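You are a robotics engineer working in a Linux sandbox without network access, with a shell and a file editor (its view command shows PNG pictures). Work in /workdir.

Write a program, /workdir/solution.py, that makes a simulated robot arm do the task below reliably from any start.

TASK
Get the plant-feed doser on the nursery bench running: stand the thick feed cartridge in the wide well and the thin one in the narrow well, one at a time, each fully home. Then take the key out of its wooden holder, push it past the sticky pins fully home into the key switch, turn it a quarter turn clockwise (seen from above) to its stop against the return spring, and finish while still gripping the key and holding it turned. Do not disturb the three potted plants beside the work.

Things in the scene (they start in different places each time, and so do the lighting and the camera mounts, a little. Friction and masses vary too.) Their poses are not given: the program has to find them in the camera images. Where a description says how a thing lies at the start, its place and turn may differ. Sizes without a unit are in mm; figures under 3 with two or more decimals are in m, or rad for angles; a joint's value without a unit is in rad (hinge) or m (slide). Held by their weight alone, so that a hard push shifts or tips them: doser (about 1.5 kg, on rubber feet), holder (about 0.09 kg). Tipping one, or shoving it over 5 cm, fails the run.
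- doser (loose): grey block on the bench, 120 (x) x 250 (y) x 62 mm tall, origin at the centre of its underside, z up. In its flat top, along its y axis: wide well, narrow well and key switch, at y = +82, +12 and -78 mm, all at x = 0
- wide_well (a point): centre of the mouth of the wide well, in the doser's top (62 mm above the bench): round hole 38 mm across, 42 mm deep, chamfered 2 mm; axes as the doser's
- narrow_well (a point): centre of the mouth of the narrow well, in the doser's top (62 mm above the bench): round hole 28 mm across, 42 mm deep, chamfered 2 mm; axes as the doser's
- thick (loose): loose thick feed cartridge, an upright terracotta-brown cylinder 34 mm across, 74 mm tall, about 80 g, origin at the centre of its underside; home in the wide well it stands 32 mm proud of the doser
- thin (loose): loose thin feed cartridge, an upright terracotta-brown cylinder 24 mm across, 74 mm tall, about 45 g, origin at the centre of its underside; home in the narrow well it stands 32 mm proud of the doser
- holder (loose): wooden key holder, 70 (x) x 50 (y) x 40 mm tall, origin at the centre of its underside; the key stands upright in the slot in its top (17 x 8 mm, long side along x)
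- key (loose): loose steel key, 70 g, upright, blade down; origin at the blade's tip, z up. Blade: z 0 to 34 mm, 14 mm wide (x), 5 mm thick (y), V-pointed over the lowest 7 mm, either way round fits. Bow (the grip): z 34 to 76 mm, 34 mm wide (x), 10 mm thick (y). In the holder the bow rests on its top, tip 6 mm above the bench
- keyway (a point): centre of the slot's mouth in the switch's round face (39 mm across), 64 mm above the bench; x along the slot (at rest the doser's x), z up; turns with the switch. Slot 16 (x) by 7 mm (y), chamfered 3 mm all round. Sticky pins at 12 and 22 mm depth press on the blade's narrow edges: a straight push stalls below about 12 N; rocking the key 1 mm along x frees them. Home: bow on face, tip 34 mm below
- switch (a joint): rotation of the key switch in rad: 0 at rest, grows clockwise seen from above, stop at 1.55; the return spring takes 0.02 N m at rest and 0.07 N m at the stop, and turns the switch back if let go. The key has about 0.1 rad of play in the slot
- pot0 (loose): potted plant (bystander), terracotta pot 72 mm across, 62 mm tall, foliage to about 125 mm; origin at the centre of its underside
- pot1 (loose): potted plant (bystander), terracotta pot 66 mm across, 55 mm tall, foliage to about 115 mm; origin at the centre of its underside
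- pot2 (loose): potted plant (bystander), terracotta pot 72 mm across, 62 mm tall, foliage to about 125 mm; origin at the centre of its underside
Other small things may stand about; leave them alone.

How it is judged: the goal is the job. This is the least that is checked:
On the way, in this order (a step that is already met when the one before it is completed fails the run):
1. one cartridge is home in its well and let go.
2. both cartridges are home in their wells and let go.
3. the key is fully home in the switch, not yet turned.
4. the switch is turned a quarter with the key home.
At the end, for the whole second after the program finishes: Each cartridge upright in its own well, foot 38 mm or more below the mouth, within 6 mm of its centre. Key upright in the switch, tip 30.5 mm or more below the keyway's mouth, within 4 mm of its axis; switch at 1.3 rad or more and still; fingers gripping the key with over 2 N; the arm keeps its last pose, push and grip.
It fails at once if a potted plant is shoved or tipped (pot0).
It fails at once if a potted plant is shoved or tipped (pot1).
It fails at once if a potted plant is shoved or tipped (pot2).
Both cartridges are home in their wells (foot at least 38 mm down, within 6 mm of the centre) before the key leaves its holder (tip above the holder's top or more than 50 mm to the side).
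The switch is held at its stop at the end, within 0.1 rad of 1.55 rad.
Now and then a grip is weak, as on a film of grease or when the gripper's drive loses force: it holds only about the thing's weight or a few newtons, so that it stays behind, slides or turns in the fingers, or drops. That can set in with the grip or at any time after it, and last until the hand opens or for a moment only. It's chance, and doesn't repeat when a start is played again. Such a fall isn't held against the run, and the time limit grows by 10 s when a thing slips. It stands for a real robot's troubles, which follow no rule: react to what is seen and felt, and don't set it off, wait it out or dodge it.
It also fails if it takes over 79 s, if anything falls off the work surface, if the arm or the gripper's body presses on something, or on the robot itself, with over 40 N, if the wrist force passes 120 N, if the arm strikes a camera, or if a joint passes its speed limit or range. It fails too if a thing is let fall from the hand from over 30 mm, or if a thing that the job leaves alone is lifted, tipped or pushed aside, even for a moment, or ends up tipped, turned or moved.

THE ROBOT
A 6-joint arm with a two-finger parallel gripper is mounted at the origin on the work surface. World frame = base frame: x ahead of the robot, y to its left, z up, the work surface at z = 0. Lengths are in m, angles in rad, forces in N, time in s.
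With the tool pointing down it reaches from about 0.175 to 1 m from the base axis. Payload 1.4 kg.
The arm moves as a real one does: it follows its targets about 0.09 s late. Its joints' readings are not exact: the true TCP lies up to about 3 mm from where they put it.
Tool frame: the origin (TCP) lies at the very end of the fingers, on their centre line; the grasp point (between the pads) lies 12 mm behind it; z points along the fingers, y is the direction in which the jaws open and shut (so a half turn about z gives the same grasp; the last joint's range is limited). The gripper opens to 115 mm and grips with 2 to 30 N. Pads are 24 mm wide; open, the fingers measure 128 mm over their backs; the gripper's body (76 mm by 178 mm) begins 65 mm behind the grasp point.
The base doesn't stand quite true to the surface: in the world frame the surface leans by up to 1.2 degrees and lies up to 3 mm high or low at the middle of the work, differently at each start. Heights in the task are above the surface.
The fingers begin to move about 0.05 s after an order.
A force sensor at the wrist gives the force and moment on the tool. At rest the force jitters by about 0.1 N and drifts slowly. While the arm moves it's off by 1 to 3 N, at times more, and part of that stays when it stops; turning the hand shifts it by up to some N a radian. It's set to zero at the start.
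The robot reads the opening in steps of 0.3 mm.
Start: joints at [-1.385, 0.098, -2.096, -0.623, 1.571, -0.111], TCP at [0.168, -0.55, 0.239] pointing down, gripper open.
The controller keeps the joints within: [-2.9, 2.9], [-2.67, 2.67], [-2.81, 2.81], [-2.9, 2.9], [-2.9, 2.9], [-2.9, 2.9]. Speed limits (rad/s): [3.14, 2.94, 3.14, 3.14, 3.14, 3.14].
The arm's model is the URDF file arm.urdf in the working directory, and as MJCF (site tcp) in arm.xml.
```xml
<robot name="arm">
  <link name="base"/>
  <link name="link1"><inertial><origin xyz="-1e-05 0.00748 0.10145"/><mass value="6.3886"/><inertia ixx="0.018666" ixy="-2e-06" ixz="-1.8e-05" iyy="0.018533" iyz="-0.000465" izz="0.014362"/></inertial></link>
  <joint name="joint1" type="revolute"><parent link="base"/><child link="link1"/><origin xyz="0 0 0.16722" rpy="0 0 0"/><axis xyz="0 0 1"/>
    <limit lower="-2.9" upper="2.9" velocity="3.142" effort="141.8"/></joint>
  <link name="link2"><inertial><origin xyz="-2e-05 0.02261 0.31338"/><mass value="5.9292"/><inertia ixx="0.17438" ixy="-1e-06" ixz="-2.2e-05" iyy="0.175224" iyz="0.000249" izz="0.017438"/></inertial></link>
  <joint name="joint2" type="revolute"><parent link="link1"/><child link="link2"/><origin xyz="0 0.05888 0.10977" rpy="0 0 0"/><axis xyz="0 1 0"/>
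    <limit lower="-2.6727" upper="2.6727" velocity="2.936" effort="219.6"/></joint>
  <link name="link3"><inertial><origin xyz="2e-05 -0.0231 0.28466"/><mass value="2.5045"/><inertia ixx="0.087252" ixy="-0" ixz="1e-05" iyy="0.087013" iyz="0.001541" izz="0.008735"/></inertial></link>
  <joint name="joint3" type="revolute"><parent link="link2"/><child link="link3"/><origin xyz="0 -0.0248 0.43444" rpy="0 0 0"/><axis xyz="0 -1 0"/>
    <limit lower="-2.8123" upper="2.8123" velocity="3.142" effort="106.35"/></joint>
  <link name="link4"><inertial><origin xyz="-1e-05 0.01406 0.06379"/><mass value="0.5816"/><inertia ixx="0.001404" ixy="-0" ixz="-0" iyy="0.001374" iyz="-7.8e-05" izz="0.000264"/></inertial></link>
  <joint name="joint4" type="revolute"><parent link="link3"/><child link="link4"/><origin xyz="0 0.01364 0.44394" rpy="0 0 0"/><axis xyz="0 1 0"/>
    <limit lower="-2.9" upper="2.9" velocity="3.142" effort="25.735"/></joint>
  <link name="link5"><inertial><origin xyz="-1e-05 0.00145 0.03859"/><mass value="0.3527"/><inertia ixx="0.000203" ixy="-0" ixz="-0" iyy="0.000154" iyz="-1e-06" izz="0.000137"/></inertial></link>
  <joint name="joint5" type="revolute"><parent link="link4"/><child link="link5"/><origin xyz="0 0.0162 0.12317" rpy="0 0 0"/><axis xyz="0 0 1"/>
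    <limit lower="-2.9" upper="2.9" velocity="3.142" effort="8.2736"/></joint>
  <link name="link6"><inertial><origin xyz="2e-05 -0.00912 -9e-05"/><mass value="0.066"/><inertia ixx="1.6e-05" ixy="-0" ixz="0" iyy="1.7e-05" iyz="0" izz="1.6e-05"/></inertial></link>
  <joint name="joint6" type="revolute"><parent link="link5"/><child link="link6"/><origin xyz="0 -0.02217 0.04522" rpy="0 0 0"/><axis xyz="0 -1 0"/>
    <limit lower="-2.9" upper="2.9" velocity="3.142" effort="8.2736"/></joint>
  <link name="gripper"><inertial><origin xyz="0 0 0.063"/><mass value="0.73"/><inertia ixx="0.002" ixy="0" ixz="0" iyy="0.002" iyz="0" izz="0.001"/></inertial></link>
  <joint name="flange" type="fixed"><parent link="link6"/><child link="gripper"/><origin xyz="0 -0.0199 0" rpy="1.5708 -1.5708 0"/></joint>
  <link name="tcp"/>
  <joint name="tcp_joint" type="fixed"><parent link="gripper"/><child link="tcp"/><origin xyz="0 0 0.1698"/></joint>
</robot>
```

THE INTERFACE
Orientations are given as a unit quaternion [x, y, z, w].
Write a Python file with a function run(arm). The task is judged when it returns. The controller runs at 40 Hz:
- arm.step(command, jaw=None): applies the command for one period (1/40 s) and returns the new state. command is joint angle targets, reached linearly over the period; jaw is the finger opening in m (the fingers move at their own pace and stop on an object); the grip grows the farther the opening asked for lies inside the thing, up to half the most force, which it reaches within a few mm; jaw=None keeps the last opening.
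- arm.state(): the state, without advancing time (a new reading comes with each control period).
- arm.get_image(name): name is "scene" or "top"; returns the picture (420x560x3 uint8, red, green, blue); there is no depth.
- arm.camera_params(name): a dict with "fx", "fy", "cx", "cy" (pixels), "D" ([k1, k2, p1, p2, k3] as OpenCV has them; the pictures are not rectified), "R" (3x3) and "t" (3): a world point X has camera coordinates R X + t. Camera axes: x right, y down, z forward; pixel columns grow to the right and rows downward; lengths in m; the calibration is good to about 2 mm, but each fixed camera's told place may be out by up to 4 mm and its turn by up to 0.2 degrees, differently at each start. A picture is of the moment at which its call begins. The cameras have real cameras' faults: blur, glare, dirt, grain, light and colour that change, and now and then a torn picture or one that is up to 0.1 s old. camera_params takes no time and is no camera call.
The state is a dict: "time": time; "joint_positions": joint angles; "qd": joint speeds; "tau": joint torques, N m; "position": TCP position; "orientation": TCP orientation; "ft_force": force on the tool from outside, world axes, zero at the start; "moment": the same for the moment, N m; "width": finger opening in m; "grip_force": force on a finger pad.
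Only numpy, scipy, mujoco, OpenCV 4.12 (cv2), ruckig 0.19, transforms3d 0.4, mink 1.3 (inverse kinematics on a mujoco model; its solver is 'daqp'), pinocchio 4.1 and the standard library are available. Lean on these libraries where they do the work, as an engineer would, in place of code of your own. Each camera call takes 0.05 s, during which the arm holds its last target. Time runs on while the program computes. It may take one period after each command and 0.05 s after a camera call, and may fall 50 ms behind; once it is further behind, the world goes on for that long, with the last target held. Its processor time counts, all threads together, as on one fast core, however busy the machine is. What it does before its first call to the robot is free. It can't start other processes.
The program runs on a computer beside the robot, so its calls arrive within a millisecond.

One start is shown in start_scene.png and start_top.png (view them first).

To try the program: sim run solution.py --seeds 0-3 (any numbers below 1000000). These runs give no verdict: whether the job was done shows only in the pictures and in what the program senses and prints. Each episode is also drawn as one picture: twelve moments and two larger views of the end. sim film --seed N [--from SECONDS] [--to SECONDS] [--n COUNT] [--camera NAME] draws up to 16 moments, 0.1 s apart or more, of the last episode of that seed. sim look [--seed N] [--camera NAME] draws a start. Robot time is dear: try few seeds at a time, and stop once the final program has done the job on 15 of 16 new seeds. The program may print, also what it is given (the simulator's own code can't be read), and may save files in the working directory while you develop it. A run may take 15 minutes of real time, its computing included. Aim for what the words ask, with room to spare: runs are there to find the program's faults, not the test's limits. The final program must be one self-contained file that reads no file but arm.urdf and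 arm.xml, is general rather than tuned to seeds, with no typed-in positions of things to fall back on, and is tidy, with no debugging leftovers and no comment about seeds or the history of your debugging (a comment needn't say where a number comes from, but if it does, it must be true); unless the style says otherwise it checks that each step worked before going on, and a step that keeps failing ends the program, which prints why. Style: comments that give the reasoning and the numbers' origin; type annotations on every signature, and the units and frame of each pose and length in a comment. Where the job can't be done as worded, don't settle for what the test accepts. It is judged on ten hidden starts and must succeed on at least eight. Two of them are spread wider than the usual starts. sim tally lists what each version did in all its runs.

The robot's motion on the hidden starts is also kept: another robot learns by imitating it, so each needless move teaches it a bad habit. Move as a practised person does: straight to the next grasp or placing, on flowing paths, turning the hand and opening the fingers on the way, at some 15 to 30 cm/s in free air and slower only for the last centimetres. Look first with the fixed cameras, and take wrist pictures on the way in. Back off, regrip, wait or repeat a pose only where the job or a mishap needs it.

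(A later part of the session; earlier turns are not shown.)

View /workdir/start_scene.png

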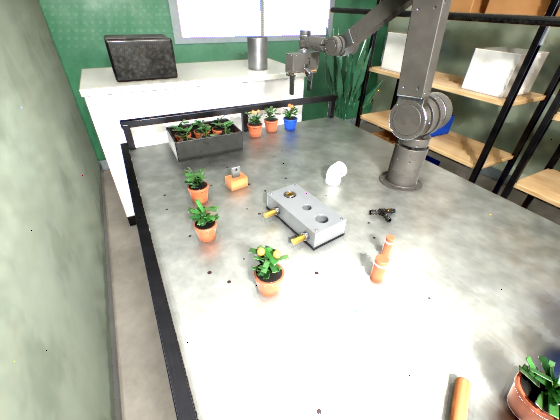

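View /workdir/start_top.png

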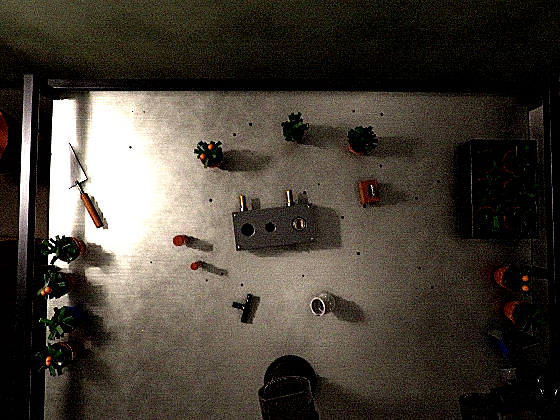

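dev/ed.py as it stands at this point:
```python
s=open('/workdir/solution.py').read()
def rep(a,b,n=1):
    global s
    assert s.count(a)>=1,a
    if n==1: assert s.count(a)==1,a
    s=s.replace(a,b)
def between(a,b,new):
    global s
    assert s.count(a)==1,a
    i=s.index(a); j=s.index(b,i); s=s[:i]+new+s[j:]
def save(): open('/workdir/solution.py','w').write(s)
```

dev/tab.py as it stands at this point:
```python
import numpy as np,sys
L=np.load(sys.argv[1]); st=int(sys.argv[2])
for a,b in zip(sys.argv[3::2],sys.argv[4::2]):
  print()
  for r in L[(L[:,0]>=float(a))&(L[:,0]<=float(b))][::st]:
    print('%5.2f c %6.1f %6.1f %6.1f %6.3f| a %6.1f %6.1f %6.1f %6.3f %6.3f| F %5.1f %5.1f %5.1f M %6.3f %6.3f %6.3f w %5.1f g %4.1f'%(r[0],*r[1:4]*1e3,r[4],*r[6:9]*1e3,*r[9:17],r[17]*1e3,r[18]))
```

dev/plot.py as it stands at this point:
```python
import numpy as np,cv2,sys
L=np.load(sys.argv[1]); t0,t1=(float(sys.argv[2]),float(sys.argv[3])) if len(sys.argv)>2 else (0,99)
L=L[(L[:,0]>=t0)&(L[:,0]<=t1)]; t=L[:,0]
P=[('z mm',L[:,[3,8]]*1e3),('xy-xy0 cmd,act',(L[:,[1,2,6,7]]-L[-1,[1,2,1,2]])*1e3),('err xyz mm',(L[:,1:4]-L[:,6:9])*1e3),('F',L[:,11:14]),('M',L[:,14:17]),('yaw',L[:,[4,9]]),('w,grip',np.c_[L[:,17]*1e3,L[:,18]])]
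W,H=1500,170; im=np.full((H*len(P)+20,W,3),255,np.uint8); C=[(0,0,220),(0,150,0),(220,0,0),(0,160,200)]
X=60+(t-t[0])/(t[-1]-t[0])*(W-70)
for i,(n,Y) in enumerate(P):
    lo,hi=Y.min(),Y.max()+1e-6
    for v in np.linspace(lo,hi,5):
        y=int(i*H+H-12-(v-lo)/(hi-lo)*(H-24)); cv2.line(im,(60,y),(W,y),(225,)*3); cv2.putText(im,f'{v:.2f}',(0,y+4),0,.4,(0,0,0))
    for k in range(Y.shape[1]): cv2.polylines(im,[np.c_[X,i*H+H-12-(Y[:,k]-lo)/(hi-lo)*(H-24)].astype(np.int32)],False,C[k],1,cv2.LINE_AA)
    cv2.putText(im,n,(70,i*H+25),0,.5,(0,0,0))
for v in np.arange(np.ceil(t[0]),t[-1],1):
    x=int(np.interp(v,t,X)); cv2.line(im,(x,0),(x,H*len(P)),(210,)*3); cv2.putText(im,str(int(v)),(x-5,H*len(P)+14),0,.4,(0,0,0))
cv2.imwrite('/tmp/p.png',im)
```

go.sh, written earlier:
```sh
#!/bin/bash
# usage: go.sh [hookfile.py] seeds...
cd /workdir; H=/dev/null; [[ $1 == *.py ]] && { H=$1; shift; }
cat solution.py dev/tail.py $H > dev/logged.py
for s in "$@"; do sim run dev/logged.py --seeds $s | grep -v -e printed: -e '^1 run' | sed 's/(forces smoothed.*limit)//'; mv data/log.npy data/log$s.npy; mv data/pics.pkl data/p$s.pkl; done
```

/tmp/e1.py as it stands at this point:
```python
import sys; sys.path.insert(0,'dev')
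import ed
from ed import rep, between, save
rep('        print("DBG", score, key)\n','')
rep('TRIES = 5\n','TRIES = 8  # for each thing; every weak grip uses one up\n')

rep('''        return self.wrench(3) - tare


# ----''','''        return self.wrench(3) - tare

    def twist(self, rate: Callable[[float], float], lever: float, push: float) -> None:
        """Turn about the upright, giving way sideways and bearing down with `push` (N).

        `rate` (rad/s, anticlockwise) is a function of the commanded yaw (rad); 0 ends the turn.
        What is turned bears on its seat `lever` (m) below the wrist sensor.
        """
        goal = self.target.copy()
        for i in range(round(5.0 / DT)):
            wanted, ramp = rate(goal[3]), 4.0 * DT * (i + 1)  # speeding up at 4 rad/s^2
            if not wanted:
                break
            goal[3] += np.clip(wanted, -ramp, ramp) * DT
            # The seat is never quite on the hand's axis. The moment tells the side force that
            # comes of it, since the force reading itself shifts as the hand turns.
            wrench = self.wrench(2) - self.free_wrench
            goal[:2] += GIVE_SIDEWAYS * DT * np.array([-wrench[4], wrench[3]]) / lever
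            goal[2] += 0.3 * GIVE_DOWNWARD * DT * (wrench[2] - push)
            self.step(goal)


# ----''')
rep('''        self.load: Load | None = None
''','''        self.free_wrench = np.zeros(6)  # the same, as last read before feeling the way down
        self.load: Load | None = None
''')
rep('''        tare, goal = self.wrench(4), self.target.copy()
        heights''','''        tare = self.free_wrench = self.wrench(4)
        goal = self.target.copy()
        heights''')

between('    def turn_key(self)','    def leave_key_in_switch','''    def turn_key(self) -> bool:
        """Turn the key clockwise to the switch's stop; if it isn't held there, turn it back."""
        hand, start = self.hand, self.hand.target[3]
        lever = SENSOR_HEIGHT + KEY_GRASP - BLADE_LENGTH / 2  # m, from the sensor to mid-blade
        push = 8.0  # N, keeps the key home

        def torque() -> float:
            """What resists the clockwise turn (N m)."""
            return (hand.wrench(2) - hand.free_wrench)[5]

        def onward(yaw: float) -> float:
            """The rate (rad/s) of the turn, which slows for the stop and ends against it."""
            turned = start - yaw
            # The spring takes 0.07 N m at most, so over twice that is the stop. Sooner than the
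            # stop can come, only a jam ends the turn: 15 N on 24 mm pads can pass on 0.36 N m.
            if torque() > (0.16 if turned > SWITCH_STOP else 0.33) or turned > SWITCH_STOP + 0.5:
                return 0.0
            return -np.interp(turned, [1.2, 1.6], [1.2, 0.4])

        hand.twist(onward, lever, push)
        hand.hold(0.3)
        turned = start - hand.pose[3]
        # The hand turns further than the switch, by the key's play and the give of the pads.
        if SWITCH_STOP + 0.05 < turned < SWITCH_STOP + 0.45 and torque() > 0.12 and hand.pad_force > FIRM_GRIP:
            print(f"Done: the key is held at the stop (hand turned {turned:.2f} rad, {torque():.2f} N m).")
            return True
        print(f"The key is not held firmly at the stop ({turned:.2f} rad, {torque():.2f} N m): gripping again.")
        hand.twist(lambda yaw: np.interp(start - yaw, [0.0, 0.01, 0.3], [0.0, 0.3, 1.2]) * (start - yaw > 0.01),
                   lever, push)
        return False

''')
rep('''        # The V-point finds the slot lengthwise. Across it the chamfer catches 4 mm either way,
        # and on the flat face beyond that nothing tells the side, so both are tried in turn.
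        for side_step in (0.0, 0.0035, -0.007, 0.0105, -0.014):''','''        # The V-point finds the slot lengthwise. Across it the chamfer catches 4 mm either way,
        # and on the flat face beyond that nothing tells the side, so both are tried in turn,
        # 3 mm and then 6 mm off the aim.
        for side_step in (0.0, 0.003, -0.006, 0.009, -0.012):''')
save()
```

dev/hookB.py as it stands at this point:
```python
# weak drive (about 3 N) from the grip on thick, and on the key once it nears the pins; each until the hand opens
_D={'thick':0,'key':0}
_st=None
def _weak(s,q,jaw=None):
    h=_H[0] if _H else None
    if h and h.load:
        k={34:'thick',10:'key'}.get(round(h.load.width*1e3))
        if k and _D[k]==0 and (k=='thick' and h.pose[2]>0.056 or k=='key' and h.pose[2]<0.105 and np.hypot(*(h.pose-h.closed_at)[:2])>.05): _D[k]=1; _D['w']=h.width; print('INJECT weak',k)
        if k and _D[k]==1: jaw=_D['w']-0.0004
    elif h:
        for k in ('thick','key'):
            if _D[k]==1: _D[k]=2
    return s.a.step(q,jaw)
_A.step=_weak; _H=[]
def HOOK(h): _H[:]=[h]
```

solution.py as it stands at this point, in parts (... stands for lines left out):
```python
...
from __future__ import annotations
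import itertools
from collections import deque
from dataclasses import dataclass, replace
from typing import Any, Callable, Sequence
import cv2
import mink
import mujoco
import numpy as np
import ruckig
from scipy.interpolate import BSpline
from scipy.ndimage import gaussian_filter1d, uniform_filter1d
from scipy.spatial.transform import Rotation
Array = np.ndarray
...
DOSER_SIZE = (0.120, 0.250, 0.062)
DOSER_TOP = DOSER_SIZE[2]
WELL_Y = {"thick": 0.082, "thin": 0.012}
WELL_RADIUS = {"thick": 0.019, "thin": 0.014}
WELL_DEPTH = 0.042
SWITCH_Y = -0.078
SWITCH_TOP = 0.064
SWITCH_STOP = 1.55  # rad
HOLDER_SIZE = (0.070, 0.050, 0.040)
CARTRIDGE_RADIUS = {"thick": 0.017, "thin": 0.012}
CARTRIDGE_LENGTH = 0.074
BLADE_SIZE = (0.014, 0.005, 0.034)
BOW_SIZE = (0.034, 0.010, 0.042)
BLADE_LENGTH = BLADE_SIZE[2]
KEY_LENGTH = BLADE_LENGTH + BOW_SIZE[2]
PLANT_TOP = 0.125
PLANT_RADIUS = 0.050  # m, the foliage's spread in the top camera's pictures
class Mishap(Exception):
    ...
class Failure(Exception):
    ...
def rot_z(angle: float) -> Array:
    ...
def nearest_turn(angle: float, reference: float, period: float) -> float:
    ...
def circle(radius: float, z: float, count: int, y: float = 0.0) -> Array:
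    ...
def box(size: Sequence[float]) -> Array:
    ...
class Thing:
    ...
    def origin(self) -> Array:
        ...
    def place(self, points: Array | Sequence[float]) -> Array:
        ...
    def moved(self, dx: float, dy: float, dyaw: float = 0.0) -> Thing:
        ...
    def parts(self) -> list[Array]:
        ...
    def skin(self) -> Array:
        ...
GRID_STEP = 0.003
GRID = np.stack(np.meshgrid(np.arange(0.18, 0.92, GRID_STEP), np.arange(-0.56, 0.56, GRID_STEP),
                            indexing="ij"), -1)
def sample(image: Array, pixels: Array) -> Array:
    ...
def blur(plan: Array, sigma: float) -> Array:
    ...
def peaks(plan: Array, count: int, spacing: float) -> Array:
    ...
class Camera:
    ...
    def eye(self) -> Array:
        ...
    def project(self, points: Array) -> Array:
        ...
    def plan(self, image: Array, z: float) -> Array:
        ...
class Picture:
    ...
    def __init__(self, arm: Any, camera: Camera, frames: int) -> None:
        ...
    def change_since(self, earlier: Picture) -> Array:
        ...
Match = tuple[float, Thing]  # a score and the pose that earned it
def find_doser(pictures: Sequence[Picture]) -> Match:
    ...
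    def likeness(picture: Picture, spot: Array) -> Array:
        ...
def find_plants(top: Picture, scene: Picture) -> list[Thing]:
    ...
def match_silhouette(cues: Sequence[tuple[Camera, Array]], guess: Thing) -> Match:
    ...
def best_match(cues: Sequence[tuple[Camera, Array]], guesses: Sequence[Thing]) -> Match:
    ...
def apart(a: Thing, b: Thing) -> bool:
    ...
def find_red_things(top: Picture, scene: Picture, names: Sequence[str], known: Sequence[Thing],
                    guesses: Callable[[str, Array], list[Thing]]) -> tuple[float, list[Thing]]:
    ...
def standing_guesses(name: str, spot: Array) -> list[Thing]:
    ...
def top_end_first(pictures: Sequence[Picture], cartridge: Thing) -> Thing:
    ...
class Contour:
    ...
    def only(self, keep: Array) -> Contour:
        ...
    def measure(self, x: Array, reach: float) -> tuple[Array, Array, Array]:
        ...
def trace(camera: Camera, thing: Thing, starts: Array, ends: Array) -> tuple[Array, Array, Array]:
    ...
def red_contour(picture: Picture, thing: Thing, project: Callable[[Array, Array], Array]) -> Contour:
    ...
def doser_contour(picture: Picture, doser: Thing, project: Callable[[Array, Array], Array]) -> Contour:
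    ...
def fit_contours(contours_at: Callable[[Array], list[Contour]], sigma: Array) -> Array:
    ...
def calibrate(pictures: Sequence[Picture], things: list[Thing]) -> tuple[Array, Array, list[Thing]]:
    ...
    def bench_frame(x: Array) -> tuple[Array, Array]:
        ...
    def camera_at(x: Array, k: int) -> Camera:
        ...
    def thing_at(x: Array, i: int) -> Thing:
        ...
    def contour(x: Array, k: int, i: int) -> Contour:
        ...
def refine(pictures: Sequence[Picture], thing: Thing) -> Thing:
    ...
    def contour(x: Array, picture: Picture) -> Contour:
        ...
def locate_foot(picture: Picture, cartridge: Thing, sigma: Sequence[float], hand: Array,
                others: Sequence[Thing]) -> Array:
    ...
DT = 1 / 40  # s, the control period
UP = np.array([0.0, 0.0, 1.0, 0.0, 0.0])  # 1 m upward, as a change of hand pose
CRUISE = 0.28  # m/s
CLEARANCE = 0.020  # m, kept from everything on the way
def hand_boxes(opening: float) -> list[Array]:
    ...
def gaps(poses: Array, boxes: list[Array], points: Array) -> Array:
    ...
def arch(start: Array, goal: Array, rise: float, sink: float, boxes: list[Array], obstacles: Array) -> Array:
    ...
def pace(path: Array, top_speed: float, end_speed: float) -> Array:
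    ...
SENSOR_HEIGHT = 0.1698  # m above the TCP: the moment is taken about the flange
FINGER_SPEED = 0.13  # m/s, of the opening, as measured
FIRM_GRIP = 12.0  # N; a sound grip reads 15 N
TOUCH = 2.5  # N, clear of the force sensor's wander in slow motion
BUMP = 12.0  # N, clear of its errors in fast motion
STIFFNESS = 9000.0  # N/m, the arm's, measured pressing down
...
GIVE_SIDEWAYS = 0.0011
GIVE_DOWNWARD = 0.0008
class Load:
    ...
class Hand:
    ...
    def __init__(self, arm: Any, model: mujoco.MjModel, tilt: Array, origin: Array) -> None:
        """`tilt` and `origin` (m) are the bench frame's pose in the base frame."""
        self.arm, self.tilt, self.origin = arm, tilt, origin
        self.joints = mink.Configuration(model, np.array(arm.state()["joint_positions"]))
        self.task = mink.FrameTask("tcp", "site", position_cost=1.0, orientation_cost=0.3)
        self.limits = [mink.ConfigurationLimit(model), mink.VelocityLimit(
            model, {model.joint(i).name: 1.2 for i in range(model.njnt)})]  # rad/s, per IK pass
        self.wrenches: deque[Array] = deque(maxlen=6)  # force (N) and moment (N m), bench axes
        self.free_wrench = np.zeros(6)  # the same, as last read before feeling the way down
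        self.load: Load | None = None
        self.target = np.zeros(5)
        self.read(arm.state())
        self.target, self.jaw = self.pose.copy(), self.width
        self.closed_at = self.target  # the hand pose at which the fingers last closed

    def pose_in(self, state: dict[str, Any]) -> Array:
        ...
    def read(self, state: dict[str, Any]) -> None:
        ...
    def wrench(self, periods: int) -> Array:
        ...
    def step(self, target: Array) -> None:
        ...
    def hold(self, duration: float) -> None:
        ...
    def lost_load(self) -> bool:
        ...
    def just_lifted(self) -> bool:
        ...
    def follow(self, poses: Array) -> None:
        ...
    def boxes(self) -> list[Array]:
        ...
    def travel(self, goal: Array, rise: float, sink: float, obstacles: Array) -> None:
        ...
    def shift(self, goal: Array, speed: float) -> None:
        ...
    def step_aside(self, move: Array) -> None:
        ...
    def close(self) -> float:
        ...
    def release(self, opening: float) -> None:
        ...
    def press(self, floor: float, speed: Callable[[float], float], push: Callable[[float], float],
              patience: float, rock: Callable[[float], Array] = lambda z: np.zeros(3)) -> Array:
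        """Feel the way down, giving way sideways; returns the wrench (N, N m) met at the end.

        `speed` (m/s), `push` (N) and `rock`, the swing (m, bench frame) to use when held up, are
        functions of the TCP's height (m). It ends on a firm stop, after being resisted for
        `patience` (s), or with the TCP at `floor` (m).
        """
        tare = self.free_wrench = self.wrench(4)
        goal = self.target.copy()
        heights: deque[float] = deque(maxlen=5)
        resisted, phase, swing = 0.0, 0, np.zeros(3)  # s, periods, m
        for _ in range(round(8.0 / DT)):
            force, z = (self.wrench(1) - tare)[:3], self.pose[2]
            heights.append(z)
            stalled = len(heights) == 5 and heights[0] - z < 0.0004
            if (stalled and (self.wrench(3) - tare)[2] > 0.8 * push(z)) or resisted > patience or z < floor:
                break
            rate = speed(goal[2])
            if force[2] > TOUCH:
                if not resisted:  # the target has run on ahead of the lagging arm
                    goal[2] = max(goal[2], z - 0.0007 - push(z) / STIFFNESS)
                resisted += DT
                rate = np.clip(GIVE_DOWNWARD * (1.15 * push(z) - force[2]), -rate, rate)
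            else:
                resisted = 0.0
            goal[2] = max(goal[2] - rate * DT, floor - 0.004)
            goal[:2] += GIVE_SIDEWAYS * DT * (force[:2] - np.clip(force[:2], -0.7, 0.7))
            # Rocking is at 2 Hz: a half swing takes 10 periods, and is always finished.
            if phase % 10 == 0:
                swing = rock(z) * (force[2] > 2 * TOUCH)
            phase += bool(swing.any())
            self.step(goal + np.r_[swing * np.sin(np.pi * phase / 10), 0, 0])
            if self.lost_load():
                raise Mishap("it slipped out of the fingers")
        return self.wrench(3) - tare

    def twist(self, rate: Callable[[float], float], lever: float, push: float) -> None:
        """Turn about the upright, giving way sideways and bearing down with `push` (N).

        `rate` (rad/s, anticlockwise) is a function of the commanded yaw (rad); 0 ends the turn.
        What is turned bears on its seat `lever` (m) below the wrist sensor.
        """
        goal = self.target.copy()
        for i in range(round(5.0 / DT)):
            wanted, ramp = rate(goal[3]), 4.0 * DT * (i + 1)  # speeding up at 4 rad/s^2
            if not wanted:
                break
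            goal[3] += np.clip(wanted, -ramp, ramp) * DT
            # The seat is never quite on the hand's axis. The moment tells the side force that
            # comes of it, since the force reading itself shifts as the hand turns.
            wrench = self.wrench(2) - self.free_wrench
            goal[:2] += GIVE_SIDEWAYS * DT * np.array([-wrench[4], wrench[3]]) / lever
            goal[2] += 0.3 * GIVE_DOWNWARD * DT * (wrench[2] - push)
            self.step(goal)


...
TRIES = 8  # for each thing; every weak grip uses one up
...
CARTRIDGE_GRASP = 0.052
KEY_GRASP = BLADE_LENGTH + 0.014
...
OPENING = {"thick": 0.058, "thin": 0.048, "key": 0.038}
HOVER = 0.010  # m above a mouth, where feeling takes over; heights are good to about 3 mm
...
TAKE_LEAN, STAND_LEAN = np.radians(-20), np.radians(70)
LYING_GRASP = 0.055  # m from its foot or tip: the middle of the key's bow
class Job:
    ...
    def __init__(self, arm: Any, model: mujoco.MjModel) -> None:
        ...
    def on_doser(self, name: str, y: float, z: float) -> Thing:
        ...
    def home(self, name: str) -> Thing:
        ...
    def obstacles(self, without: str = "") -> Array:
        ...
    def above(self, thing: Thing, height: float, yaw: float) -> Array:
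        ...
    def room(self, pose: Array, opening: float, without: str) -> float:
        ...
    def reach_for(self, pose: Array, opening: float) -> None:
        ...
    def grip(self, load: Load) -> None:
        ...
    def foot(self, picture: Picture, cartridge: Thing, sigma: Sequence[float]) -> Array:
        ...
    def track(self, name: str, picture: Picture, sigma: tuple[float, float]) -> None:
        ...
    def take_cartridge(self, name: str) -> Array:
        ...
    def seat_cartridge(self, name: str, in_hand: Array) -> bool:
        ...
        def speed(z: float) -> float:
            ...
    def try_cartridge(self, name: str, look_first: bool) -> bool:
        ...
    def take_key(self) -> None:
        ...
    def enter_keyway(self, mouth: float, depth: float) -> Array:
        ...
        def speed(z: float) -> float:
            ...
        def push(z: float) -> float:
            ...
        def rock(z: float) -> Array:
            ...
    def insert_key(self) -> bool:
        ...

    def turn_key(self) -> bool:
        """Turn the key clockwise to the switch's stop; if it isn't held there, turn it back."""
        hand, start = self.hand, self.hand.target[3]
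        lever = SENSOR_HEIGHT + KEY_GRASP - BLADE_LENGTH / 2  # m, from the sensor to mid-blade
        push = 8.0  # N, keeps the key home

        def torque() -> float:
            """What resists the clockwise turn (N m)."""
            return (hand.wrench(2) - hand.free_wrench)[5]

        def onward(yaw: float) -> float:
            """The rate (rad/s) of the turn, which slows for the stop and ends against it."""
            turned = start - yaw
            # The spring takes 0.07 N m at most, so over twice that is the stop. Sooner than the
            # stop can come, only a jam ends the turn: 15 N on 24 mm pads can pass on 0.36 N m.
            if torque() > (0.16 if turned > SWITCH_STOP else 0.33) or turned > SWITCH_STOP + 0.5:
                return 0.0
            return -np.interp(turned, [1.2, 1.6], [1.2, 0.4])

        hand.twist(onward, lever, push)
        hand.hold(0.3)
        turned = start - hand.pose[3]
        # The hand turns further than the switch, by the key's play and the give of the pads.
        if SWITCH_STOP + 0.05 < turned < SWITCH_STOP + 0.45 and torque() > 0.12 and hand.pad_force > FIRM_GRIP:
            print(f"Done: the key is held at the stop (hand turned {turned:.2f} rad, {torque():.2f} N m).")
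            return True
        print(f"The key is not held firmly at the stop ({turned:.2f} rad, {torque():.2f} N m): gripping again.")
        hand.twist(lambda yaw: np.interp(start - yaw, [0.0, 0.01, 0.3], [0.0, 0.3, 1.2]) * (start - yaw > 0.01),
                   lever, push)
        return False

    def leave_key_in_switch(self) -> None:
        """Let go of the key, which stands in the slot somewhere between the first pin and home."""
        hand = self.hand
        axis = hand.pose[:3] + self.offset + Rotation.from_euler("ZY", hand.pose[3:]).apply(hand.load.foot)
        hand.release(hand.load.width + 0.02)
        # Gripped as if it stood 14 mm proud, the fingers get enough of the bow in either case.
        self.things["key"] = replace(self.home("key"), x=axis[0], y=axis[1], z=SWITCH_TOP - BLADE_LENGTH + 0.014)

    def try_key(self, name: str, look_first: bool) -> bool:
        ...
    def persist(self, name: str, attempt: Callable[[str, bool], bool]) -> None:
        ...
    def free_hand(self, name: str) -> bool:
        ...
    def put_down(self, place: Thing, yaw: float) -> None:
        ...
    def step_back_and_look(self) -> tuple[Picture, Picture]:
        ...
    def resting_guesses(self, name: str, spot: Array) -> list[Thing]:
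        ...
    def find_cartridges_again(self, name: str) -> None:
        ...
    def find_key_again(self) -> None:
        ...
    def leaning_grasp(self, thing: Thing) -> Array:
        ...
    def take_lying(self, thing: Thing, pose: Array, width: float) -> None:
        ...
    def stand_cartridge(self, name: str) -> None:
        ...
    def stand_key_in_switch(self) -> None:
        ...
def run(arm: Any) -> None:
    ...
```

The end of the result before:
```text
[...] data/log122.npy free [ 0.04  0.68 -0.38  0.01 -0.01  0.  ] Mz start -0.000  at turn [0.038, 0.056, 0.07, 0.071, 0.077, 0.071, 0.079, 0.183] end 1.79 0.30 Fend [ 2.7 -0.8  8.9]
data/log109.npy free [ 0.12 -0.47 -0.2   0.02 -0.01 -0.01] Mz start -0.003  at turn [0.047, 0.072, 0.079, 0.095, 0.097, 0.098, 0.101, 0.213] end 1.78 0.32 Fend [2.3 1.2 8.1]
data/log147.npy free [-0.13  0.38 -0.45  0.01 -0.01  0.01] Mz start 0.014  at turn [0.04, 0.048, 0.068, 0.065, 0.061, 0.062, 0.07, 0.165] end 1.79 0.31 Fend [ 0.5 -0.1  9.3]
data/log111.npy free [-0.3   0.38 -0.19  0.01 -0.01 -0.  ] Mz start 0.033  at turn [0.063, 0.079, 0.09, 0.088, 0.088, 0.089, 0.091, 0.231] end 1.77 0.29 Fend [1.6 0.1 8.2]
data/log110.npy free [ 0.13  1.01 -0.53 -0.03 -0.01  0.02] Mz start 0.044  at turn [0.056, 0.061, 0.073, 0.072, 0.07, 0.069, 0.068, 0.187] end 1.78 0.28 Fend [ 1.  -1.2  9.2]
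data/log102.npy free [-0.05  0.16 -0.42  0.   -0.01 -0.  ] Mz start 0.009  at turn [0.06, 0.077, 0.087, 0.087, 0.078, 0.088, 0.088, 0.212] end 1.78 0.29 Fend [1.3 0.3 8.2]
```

```bash
cd /workdir && cat > /tmp/e2.py <<'EOF'
import sys; sys.path.insert(0,'dev')
from ed import rep, between, save
rep('''        self.free_wrench = np.zeros(6)  # the same, as last read before feeling the way down
''','')
rep('''        tare = self.free_wrench = self.wrench(4)
        goal = self.target.copy()
''','''        tare, goal = self.wrench(4), self.target.copy()
''')
rep('wrench = self.wrench(2) - self.free_wrench','wrench = self.wrench(2)')
between('        def torque() -> float:','    def leave_key_in_switch','''        def onward(yaw: float) -> float:
            """The rate (rad/s) of the turn, which slows for the stop and ends against it."""
            turned = start - yaw
            # The spring, friction and the sensor's bias were seen to add up to 0.14 N m at most.
            # Short of the stop only a jam ends the turn: 15 N on 24 mm pads can pass on 0.36 N m.
            if hand.wrench(2)[5] > (0.19 if turned > SWITCH_STOP else 0.33) or turned > SWITCH_STOP + 0.5:
                return 0.0
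            return -np.interp(turned, [1.25, 1.7], [1.2, 0.3])

        def back(yaw: float) -> float:
            """The rate (rad/s) that eases the hand back to where it began."""
            return np.interp(start - yaw, [0.0, 0.3], [0.3, 1.2]) if yaw < start else 0.0

        hand.twist(onward, lever, push)
        hand.hold(0.3)
        turned, torque = start - hand.pose[3], hand.wrench(4)[5]
        # The hand turns about 0.23 rad further than the switch: the key's play and the pads' give.
        if SWITCH_STOP + 0.1 < turned < SWITCH_STOP + 0.45 and torque > 0.16 and hand.pad_force > FIRM_GRIP:
            print(f"Done: the key is held at the stop (hand turned {turned:.2f} rad, {torque:.2f} N m).")
            return True
        print(f"The key is not held firmly at the stop ({turned:.2f} rad, {torque:.2f} N m): gripping again.")
        hand.twist(back, lever, push)
        return False

''')
save()
EOF
python /tmp/e2.py
cat > dev/hookC.py <<'EOF'
# weak drive on thick just after lift-off, and on the key midway through the turn; each until the hand opens
_D={'thick':0,'key':0}
def _weak(s,q,jaw=None):
    h=_H[0] if _H else None
    if h and h.load:
        k={34:'thick',10:'key'}.get(round(h.load.width*1e3))
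        if k and _D[k]==0 and (k=='thick' and h.pose[2]>h.closed_at[2]+0.002 or k=='key' and h.pose[2]<0.085 and np.hypot(*(h.pose-h.closed_at)[:2])>.05 and abs(h.target[3]-h.pose[3])>0.08): _D[k]=1; _D['w']=h.width; print('INJECT weak',k)
        if k and _D[k]==1: jaw=_D['w']+0.0002
    elif h:
        for k in ('thick','key'):
            if _D[k]==1: _D[k]=2
    return s.a.step(q,jaw)
_A.step=_weak; _H=[]
def HOOK(h): _H[:]=[h]
EOF
dev/go.sh dev/hookC.py 103
```

```text
seed 103: ran (34.95 s, 0.35 s of it while the program computed)
  peaks : {'wrist_N': 21.08, 'joint_speed': 0.38}
    [6.00] INJECT weak thick
    [8.47] press z 114.4 dxy [-0.1 -0.1] F [-1.4 -1.3  8.4] maxlat 2.6 maxFz 9.3
    [8.47] The thick cartridge caught the rim: shifting it.
    [10.30] press z 72.4 dxy [-0.1 -0. ] F [-2.1  0.4  9.8] maxlat 2.5 maxFz 9.2
    [17.62] press z 73.2 dxy [-0.1  0. ] F [-3.1  0.6 12.1] maxlat 3.8 maxFz 12.4
    [25.50] press z 78.0 dxy [1.2 0.7] F [-3.9  2.3 16.3] maxlat 4.8 maxFz 16.2
    [25.73] INJECT weak key
    [27.98] The key is not held firmly at the stop (1.79 rad, 0.27 N m): gripping again.
    [31.20] press z 91.6 dxy [0.3 0.4] F [-5.7  2.2 17. ] maxlat 7.4 maxFz 19.1
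    [33.65] Done: the key is held at the stop (hand turned 1.79 rad, 0.30 N m).
seed 103 drawn, picture: /workdir/pics/film_94_103.png
```

```bash
cd /workdir && python dev/tab.py data/log103.npy 6 5.6 8.8 25.3 34.0; python dev/plot.py data/log103.npy 24 34
```

View /workdir/pics/film_94_103.png

```text

 5.60 c  553.5  381.8   52.0  0.285| a  553.4  382.0   52.6  0.286 -0.001| F  -0.2   0.2   0.0 M -0.001 -0.006  0.003 w  37.0 g  0.0
 5.90 c  553.5  381.8   55.2  0.285| a  553.4  381.9   52.6  0.286 -0.001| F  -0.5   0.5  -1.0 M  0.027 -0.002 -0.004 w  33.5 g 15.0
 6.05 c  553.5  381.0   69.3  0.285| a  552.9  381.4   58.6  0.286  0.004| F  -0.5   0.4  -1.3 M  0.040  0.006 -0.004 w  33.5 g 15.0
 6.20 c  554.1  371.4   89.7  0.285| a  554.1  378.3   79.1  0.287 -0.000| F  -0.7   1.5  -0.8 M  0.078  0.014 -0.003 w  33.5 g 15.0
 6.35 c  555.5  345.7  105.3  0.285| a  556.1  362.5  101.1  0.288 -0.006| F  -0.0   1.7  -1.0 M  0.089  0.012  0.004 w  33.8 g  5.5
 6.50 c  557.7  308.2  115.6  0.285| a  557.7  329.8  114.0  0.288 -0.006| F   0.6   0.9  -0.9 M  0.057  0.003  0.009 w  33.8 g  5.3
 6.65 c  560.1  267.3  123.8  0.285| a  559.5  289.2  122.3  0.286 -0.004| F   0.1   0.3  -1.0 M  0.045  0.016  0.012 w  33.8 g  5.3
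 6.80 c  562.4  226.3  131.7  0.285| a  561.8  247.8  129.9  0.286 -0.004| F  -0.9   0.1  -0.2 M  0.036  0.011 -0.001 w  33.8 g  5.3
 6.95 c  564.8  185.3  139.5  0.285| a  564.1  206.6  137.7  0.286 -0.004| F   0.3   1.0  -1.7 M  0.037  0.015  0.007 w  33.8 g  5.3
 7.10 c  567.1  145.5  146.3  0.285| a  566.5  165.8  145.4  0.286 -0.004| F  -0.3   1.1  -0.8 M  0.027  0.020  0.005 w  33.8 g  5.3
 7.25 c  569.1  111.5  148.6  0.285| a  569.0  127.9  151.3  0.285 -0.005| F   0.3   0.1  -0.9 M  0.006  0.009  0.009 w  33.8 g  5.3
 7.40 c  570.3   90.7  141.7  0.285| a  570.9   99.1  150.6  0.283 -0.006| F   0.4   0.2  -0.9 M -0.020  0.028  0.006 w  33.8 g  5.3
 7.55 c  570.7   83.7  130.5  0.285| a  571.4   85.5  139.0  0.284 -0.005| F  -0.7   0.1  -0.2 M -0.014 -0.001 -0.001 w  33.8 g  5.3
 7.70 c  570.7   83.2  124.6  0.285| a  569.8   83.4  125.1  0.285  0.004| F  -0.6  -0.0  -1.4 M  0.031  0.020 -0.001 w  33.8 g  5.3
 8.00 c  572.0   83.2  121.0  0.285| a  570.8   83.4  123.3  0.286 -0.000| F  -0.5   0.5  -0.5 M  0.029  0.031  0.005 w  33.8 g  5.3
 8.15 c  572.0   83.2  117.2  0.285| a  572.2   83.4  120.3  0.286 -0.002| F  -0.4   0.4  -0.7 M  0.019  0.004  0.009 w  33.8 g  5.3
 8.30 c  572.0   83.2  113.5  0.285| a  572.5   83.4  115.8  0.286 -0.001| F  -0.5   0.3  -0.9 M  0.019 -0.002 -0.002 w  33.8 g  5.3
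 8.45 c  571.8   83.1  113.7  0.285| a  573.6   83.4  114.4  0.286 -0.005| F  -1.8  -0.6   7.6 M -0.184  0.268 -0.001 w  33.8 g  4.9
 8.60 c  571.1   82.2  115.8  0.285| a  572.2   83.2  114.7  0.286 -0.000| F  -0.2   0.6  -0.5 M  0.024  0.005  0.002 w  33.8 g  4.9
 8.75 c  570.3   81.3  116.3  0.285| a  570.5   82.1  115.5  0.286  0.000| F  -0.3   0.4  -0.8 M  0.030  0.009  0.005 w  33.8 g  4.9

25.30 c  616.4  -71.4   77.0  0.285| a  617.1  -71.6   78.1  0.285 -0.002| F  -3.4   3.2  14.8 M  0.594  0.730 -0.007 w   9.8 g 15.0
25.45 c  615.9  -71.1   76.1  0.285| a  617.3  -71.7   78.1  0.285 -0.003| F  -4.0   2.7  14.8 M  0.487  0.855 -0.001 w   9.8 g 15.0
25.60 c  615.2  -70.7   76.0  0.260| a  617.4  -71.7   78.0  0.279 -0.005| F  -2.9   1.9  16.6 M  0.295  0.657  0.026 w   9.8 g 15.0
25.75 c  614.9  -70.5   76.3  0.148| a  617.4  -71.9   78.1  0.211 -0.006| F  -0.0   0.2  15.1 M -0.077  0.086  0.048 w   9.8 g 15.0
25.90 c  614.9  -70.7   76.5 -0.030| a  616.5  -72.0   77.4  0.061 -0.003| F   2.1  -2.2   6.1 M -0.450 -0.390  0.047 w  10.1 g  3.7
26.05 c  615.3  -71.2   76.5 -0.210| a  616.1  -72.3   77.2 -0.117 -0.003| F   2.3  -3.3   6.9 M -0.850 -0.526  0.054 w  10.1 g  5.1
26.20 c  615.7  -71.9   76.4 -0.390| a  616.2  -72.8   77.2 -0.297 -0.004| F   0.7  -3.2   7.5 M -0.844 -0.245  0.064 w  10.1 g  5.0
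26.35 c  615.7  -72.6   76.4 -0.570| a  616.2  -73.5   77.1 -0.477 -0.004| F  -0.2  -3.3   8.3 M -0.773  0.150  0.058 w  10.1 g  5.2
26.50 c  615.6  -73.2   76.4 -0.750| a  616.1  -74.1   77.1 -0.657 -0.004| F  -1.5  -2.6   9.4 M -0.694  0.360  0.068 w  10.1 g  5.3
26.65 c  615.2  -73.8   76.5 -0.930| a  615.9  -74.7   77.0 -0.837 -0.004| F  -3.4  -1.5  10.8 M -0.590  0.677  0.083 w  10.1 g  5.9
26.80 c  614.6  -74.2   76.6 -1.096| a  615.4  -75.2   76.7 -1.013 -0.004| F  -2.6  -2.2   9.1 M -0.556  0.476  0.069 w  10.1 g  5.1
26.95 c  614.3  -74.7   76.6 -1.220| a  614.7  -75.3   76.2 -1.158 -0.002| F  -0.4  -1.9   7.4 M -0.402  0.168  0.064 w  10.1 g  4.2
27.10 c  614.1  -75.0   76.6 -1.312| a  614.5  -75.4   76.0 -1.266 -0.002| F  -1.3  -1.4   7.6 M -0.301  0.303  0.074 w  10.1 g  4.3
27.25 c  613.9  -75.2   76.6 -1.379| a  614.2  -75.5   75.9 -1.345 -0.002| F  -1.1  -1.6   8.0 M -0.226  0.201  0.071 w  10.1 g  4.2
27.40 c  613.8  -75.4   76.6 -1.428| a  614.0  -75.6   75.9 -1.403 -0.001| F  -0.9  -1.2   7.9 M -0.180  0.169  0.084 w  10.1 g  4.2
27.55 c  613.6  -75.5   76.6 -1.473| a  613.9  -75.6   75.9 -1.449 -0.001| F  -1.1  -0.6   7.8 M -0.131  0.160  0.079 w  10.1 g  4.2
27.70 c  613.5  -75.6   76.6 -1.511| a  613.7  -75.7   75.9 -1.493 -0.001| F  -1.0  -0.7   7.8 M -0.128  0.147  0.234 w  10.1 g  9.3
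27.85 c  613.5  -75.6   76.6 -1.511| a  613.7  -75.7   75.9 -1.508 -0.001| F  -0.7  -1.0   7.7 M -0.151  0.119  0.277 w  10.4 g 10.3
28.00 c  613.5  -75.6   76.6 -1.508| a  613.7  -75.7   75.9 -1.509 -0.001| F  -0.7  -1.1   7.8 M -0.156  0.114  0.270 w  10.4 g 10.3
28.15 c  613.4  -75.7   76.6 -1.441| a  613.7  -75.7   75.9 -1.481 -0.001| F   0.3  -0.7   6.9 M -0.120 -0.056  0.126 w  10.1 g  5.2
28.30 c  613.6  -75.8   76.5 -1.286| a  613.7  -75.7   75.9 -1.370 -0.001| F   2.6  -0.9   3.6 M -0.109 -0.507  0.046 w  10.1 g  3.4
28.45 c  614.1  -75.9   76.3 -1.106| a  613.9  -75.7   76.0 -1.198 -0.000| F   4.6   0.1   1.8 M -0.073 -0.892  0.034 w  10.1 g  4.5
28.60 c  614.8  -75.9   76.1 -0.926| a  614.4  -75.6   76.0 -1.019  0.000| F   3.2   1.3   3.3 M  0.253 -0.553  0.035 w  10.1 g  3.5
28.75 c  615.2  -75.6   76.0 -0.746| a  615.0  -75.5   75.9 -0.839  0.000| F   1.9   2.7   5.9 M  0.518 -0.349  0.028 w  10.1 g  3.1
28.90 c  615.5  -75.1   75.9 -0.566| a  615.3  -75.2   75.9 -0.659  0.000| F   2.1   2.8   5.0 M  0.582 -0.409  0.020 w  10.1 g  3.3
29.05 c  615.8  -74.7   75.8 -0.386| a  615.7  -74.8   75.9 -0.479 -0.001| F   1.8   2.8   5.1 M  0.547 -0.335  0.010 w  10.1 g  3.0
29.20 c  616.1  -74.2   75.7 -0.206| a  616.0  -74.3   75.7 -0.299 -0.001| F   1.1   3.0   5.5 M  0.579 -0.301  0.007 w  10.1 g  3.0
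29.35 c  616.3  -73.7   75.6 -0.026| a  616.1  -73.8   75.5 -0.119 -0.001| F   1.1   3.1   4.9 M  0.597 -0.230 -0.001 w  10.1 g  3.0
29.50 c  616.5  -73.3   75.5  0.127| a  616.1  -73.3   75.2  0.053 -0.000| F   0.8   2.8   5.1 M  0.546 -0.180 -0.001 w  10.1 g  2.7
29.65 c  616.6  -72.9   75.3  0.224| a  615.8  -73.0   74.6  0.176  0.001| F   0.2   1.6   3.2 M  0.294 -0.051 -0.004 w  10.1 g  1.8
29.80 c  616.6  -72.7   75.1  0.284| a  615.3  -73.1   73.9  0.253  0.003| F  -0.2   0.8   1.5 M  0.123  0.027 -0.017 w  10.1 g  0.8
29.95 c  616.6  -72.7   75.1  0.292| a  615.2  -73.1   73.6  0.288  0.004| F  -0.3   0.4   0.1 M  0.031  0.006  0.006 w  16.5 g  0.0
30.10 c  616.6  -72.7   75.1  0.292| a  615.2  -72.8   73.6  0.291  0.004| F  -0.5   0.6  -0.1 M  0.034  0.011 -0.002 w  35.6 g  0.0
30.25 c  616.3  -72.8   78.0  0.291| a  615.4  -72.7   74.0  0.291  0.003| F  -0.4   0.4  -0.5 M  0.031  0.011  0.010 w  37.8 g  0.0
30.40 c  615.7  -73.0   85.5  0.288| a  615.4  -72.6   79.9  0.290  0.003| F  -0.5   0.2  -0.1 M  0.045  0.015 -0.002 w  38.0 g  0.0
30.55 c  615.2  -73.1   91.3  0.286| a  616.2  -72.8   90.0  0.288 -0.002| F  -0.1   0.4   0.2 M  0.035  0.016  0.005 w  38.0 g  0.0
30.70 c  615.2  -73.1   92.0  0.285| a  616.3  -72.8   94.0  0.287 -0.003| F  -0.4   0.6   0.1 M  0.039  0.014  0.004 w  34.6 g  0.0
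30.85 c  615.2  -73.1   92.0  0.285| a  615.5  -72.8   92.9  0.286 -0.001| F  -0.2   0.7  -0.1 M  0.048  0.020  0.000 w  13.0 g  0.0
31.00 c  615.1  -73.1   90.0  0.285| a  615.8  -73.0   92.4  0.286 -0.002| F  -2.2   1.5   8.4 M  0.190  0.519 -0.001 w   9.8 g 15.0
31.15 c  616.3  -72.7   88.5  0.285| a  617.8  -73.3   91.7  0.285 -0.006| F  -4.6   3.0  16.3 M  0.539  0.909  0.003 w   9.8 g 15.1
31.30 c  614.8  -72.4   88.5  0.260| a  618.4  -73.4   91.6  0.279 -0.008| F  -5.6   3.3  20.4 M  0.583  1.184  0.039 w   9.8 g 15.1
31.45 c  614.2  -72.0   88.9  0.148| a  617.7  -73.3   91.7  0.211 -0.009| F   0.5   0.9  12.3 M  0.042 -0.176  0.037 w   9.8 g 15.0
31.60 c  614.4  -72.0   89.0 -0.030| a  617.4  -73.4   91.7  0.061 -0.009| F   0.8  -0.1  10.7 M -0.143 -0.293  0.040 w   9.8 g 15.0
31.75 c  614.6  -72.2   89.1 -0.210| a  617.4  -73.6   91.7 -0.118 -0.009| F   1.2  -1.0  11.9 M -0.275 -0.140  0.035 w   9.8 g 15.0
31.90 c  614.7  -72.6   89.2 -0.390| a  617.3  -73.9   91.7 -0.297 -0.009| F  -0.8  -2.5  11.6 M -0.662 -0.049  0.056 w   9.8 g 15.0
32.05 c  614.6  -73.2   89.4 -0.570| a  617.1  -74.5   91.6 -0.477 -0.009| F  -1.5  -2.7  13.2 M -0.712  0.280  0.073 w   9.8 g 15.0
32.20 c  614.3  -73.7   89.6 -0.750| a  616.9  -75.1   91.6 -0.657 -0.008| F  -2.7  -2.7  11.8 M -0.686  0.456  0.076 w   9.8 g 15.1
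32.35 c  613.9  -74.3   89.7 -0.930| a  616.5  -75.7   91.6 -0.837 -0.007| F  -2.8  -2.9  11.7 M -0.684  0.603  0.072 w   9.8 g 15.1
32.50 c  613.5  -74.8   89.8 -1.096| a  615.9  -76.2   91.6 -1.014 -0.007| F  -2.6  -2.1  11.1 M -0.643  0.496  0.078 w   9.8 g 15.1
32.65 c  613.0  -75.3   90.0 -1.220| a  615.4  -76.6   91.6 -1.159 -0.006| F  -2.6  -1.6  10.7 M -0.488  0.512  0.086 w   9.8 g 15.1
32.80 c  612.6  -75.7   90.1 -1.312| a  614.9  -76.8   91.6 -1.266 -0.005| F  -2.0  -0.9  10.3 M -0.409  0.420  0.082 w   9.8 g 15.0
32.95 c  612.3  -76.0   90.1 -1.379| a  614.5  -76.9   91.6 -1.345 -0.004| F  -1.1  -0.8   9.9 M -0.352  0.325  0.089 w   9.8 g 15.0
33.10 c  612.1  -76.3   90.2 -1.428| a  614.2  -77.1   91.6 -1.403 -0.003| F  -1.3  -0.5   9.7 M -0.265  0.263  0.080 w   9.8 g 15.0
33.25 c  611.9  -76.5   90.3 -1.473| a  614.0  -77.1   91.6 -1.449 -0.003| F  -1.3  -0.1   9.2 M -0.197  0.221  0.123 w   9.8 g 15.0
33.40 c  611.8  -76.6   90.3 -1.503| a  613.8  -77.1   91.6 -1.492 -0.002| F  -0.3  -0.1   8.6 M -0.112  0.019  0.258 w   9.8 g 15.1
33.55 c  611.8  -76.6   90.3 -1.503| a  613.8  -77.1   91.6 -1.501 -0.002| F  -0.0  -0.2   8.5 M -0.131 -0.006  0.290 w   9.8 g 15.1
```

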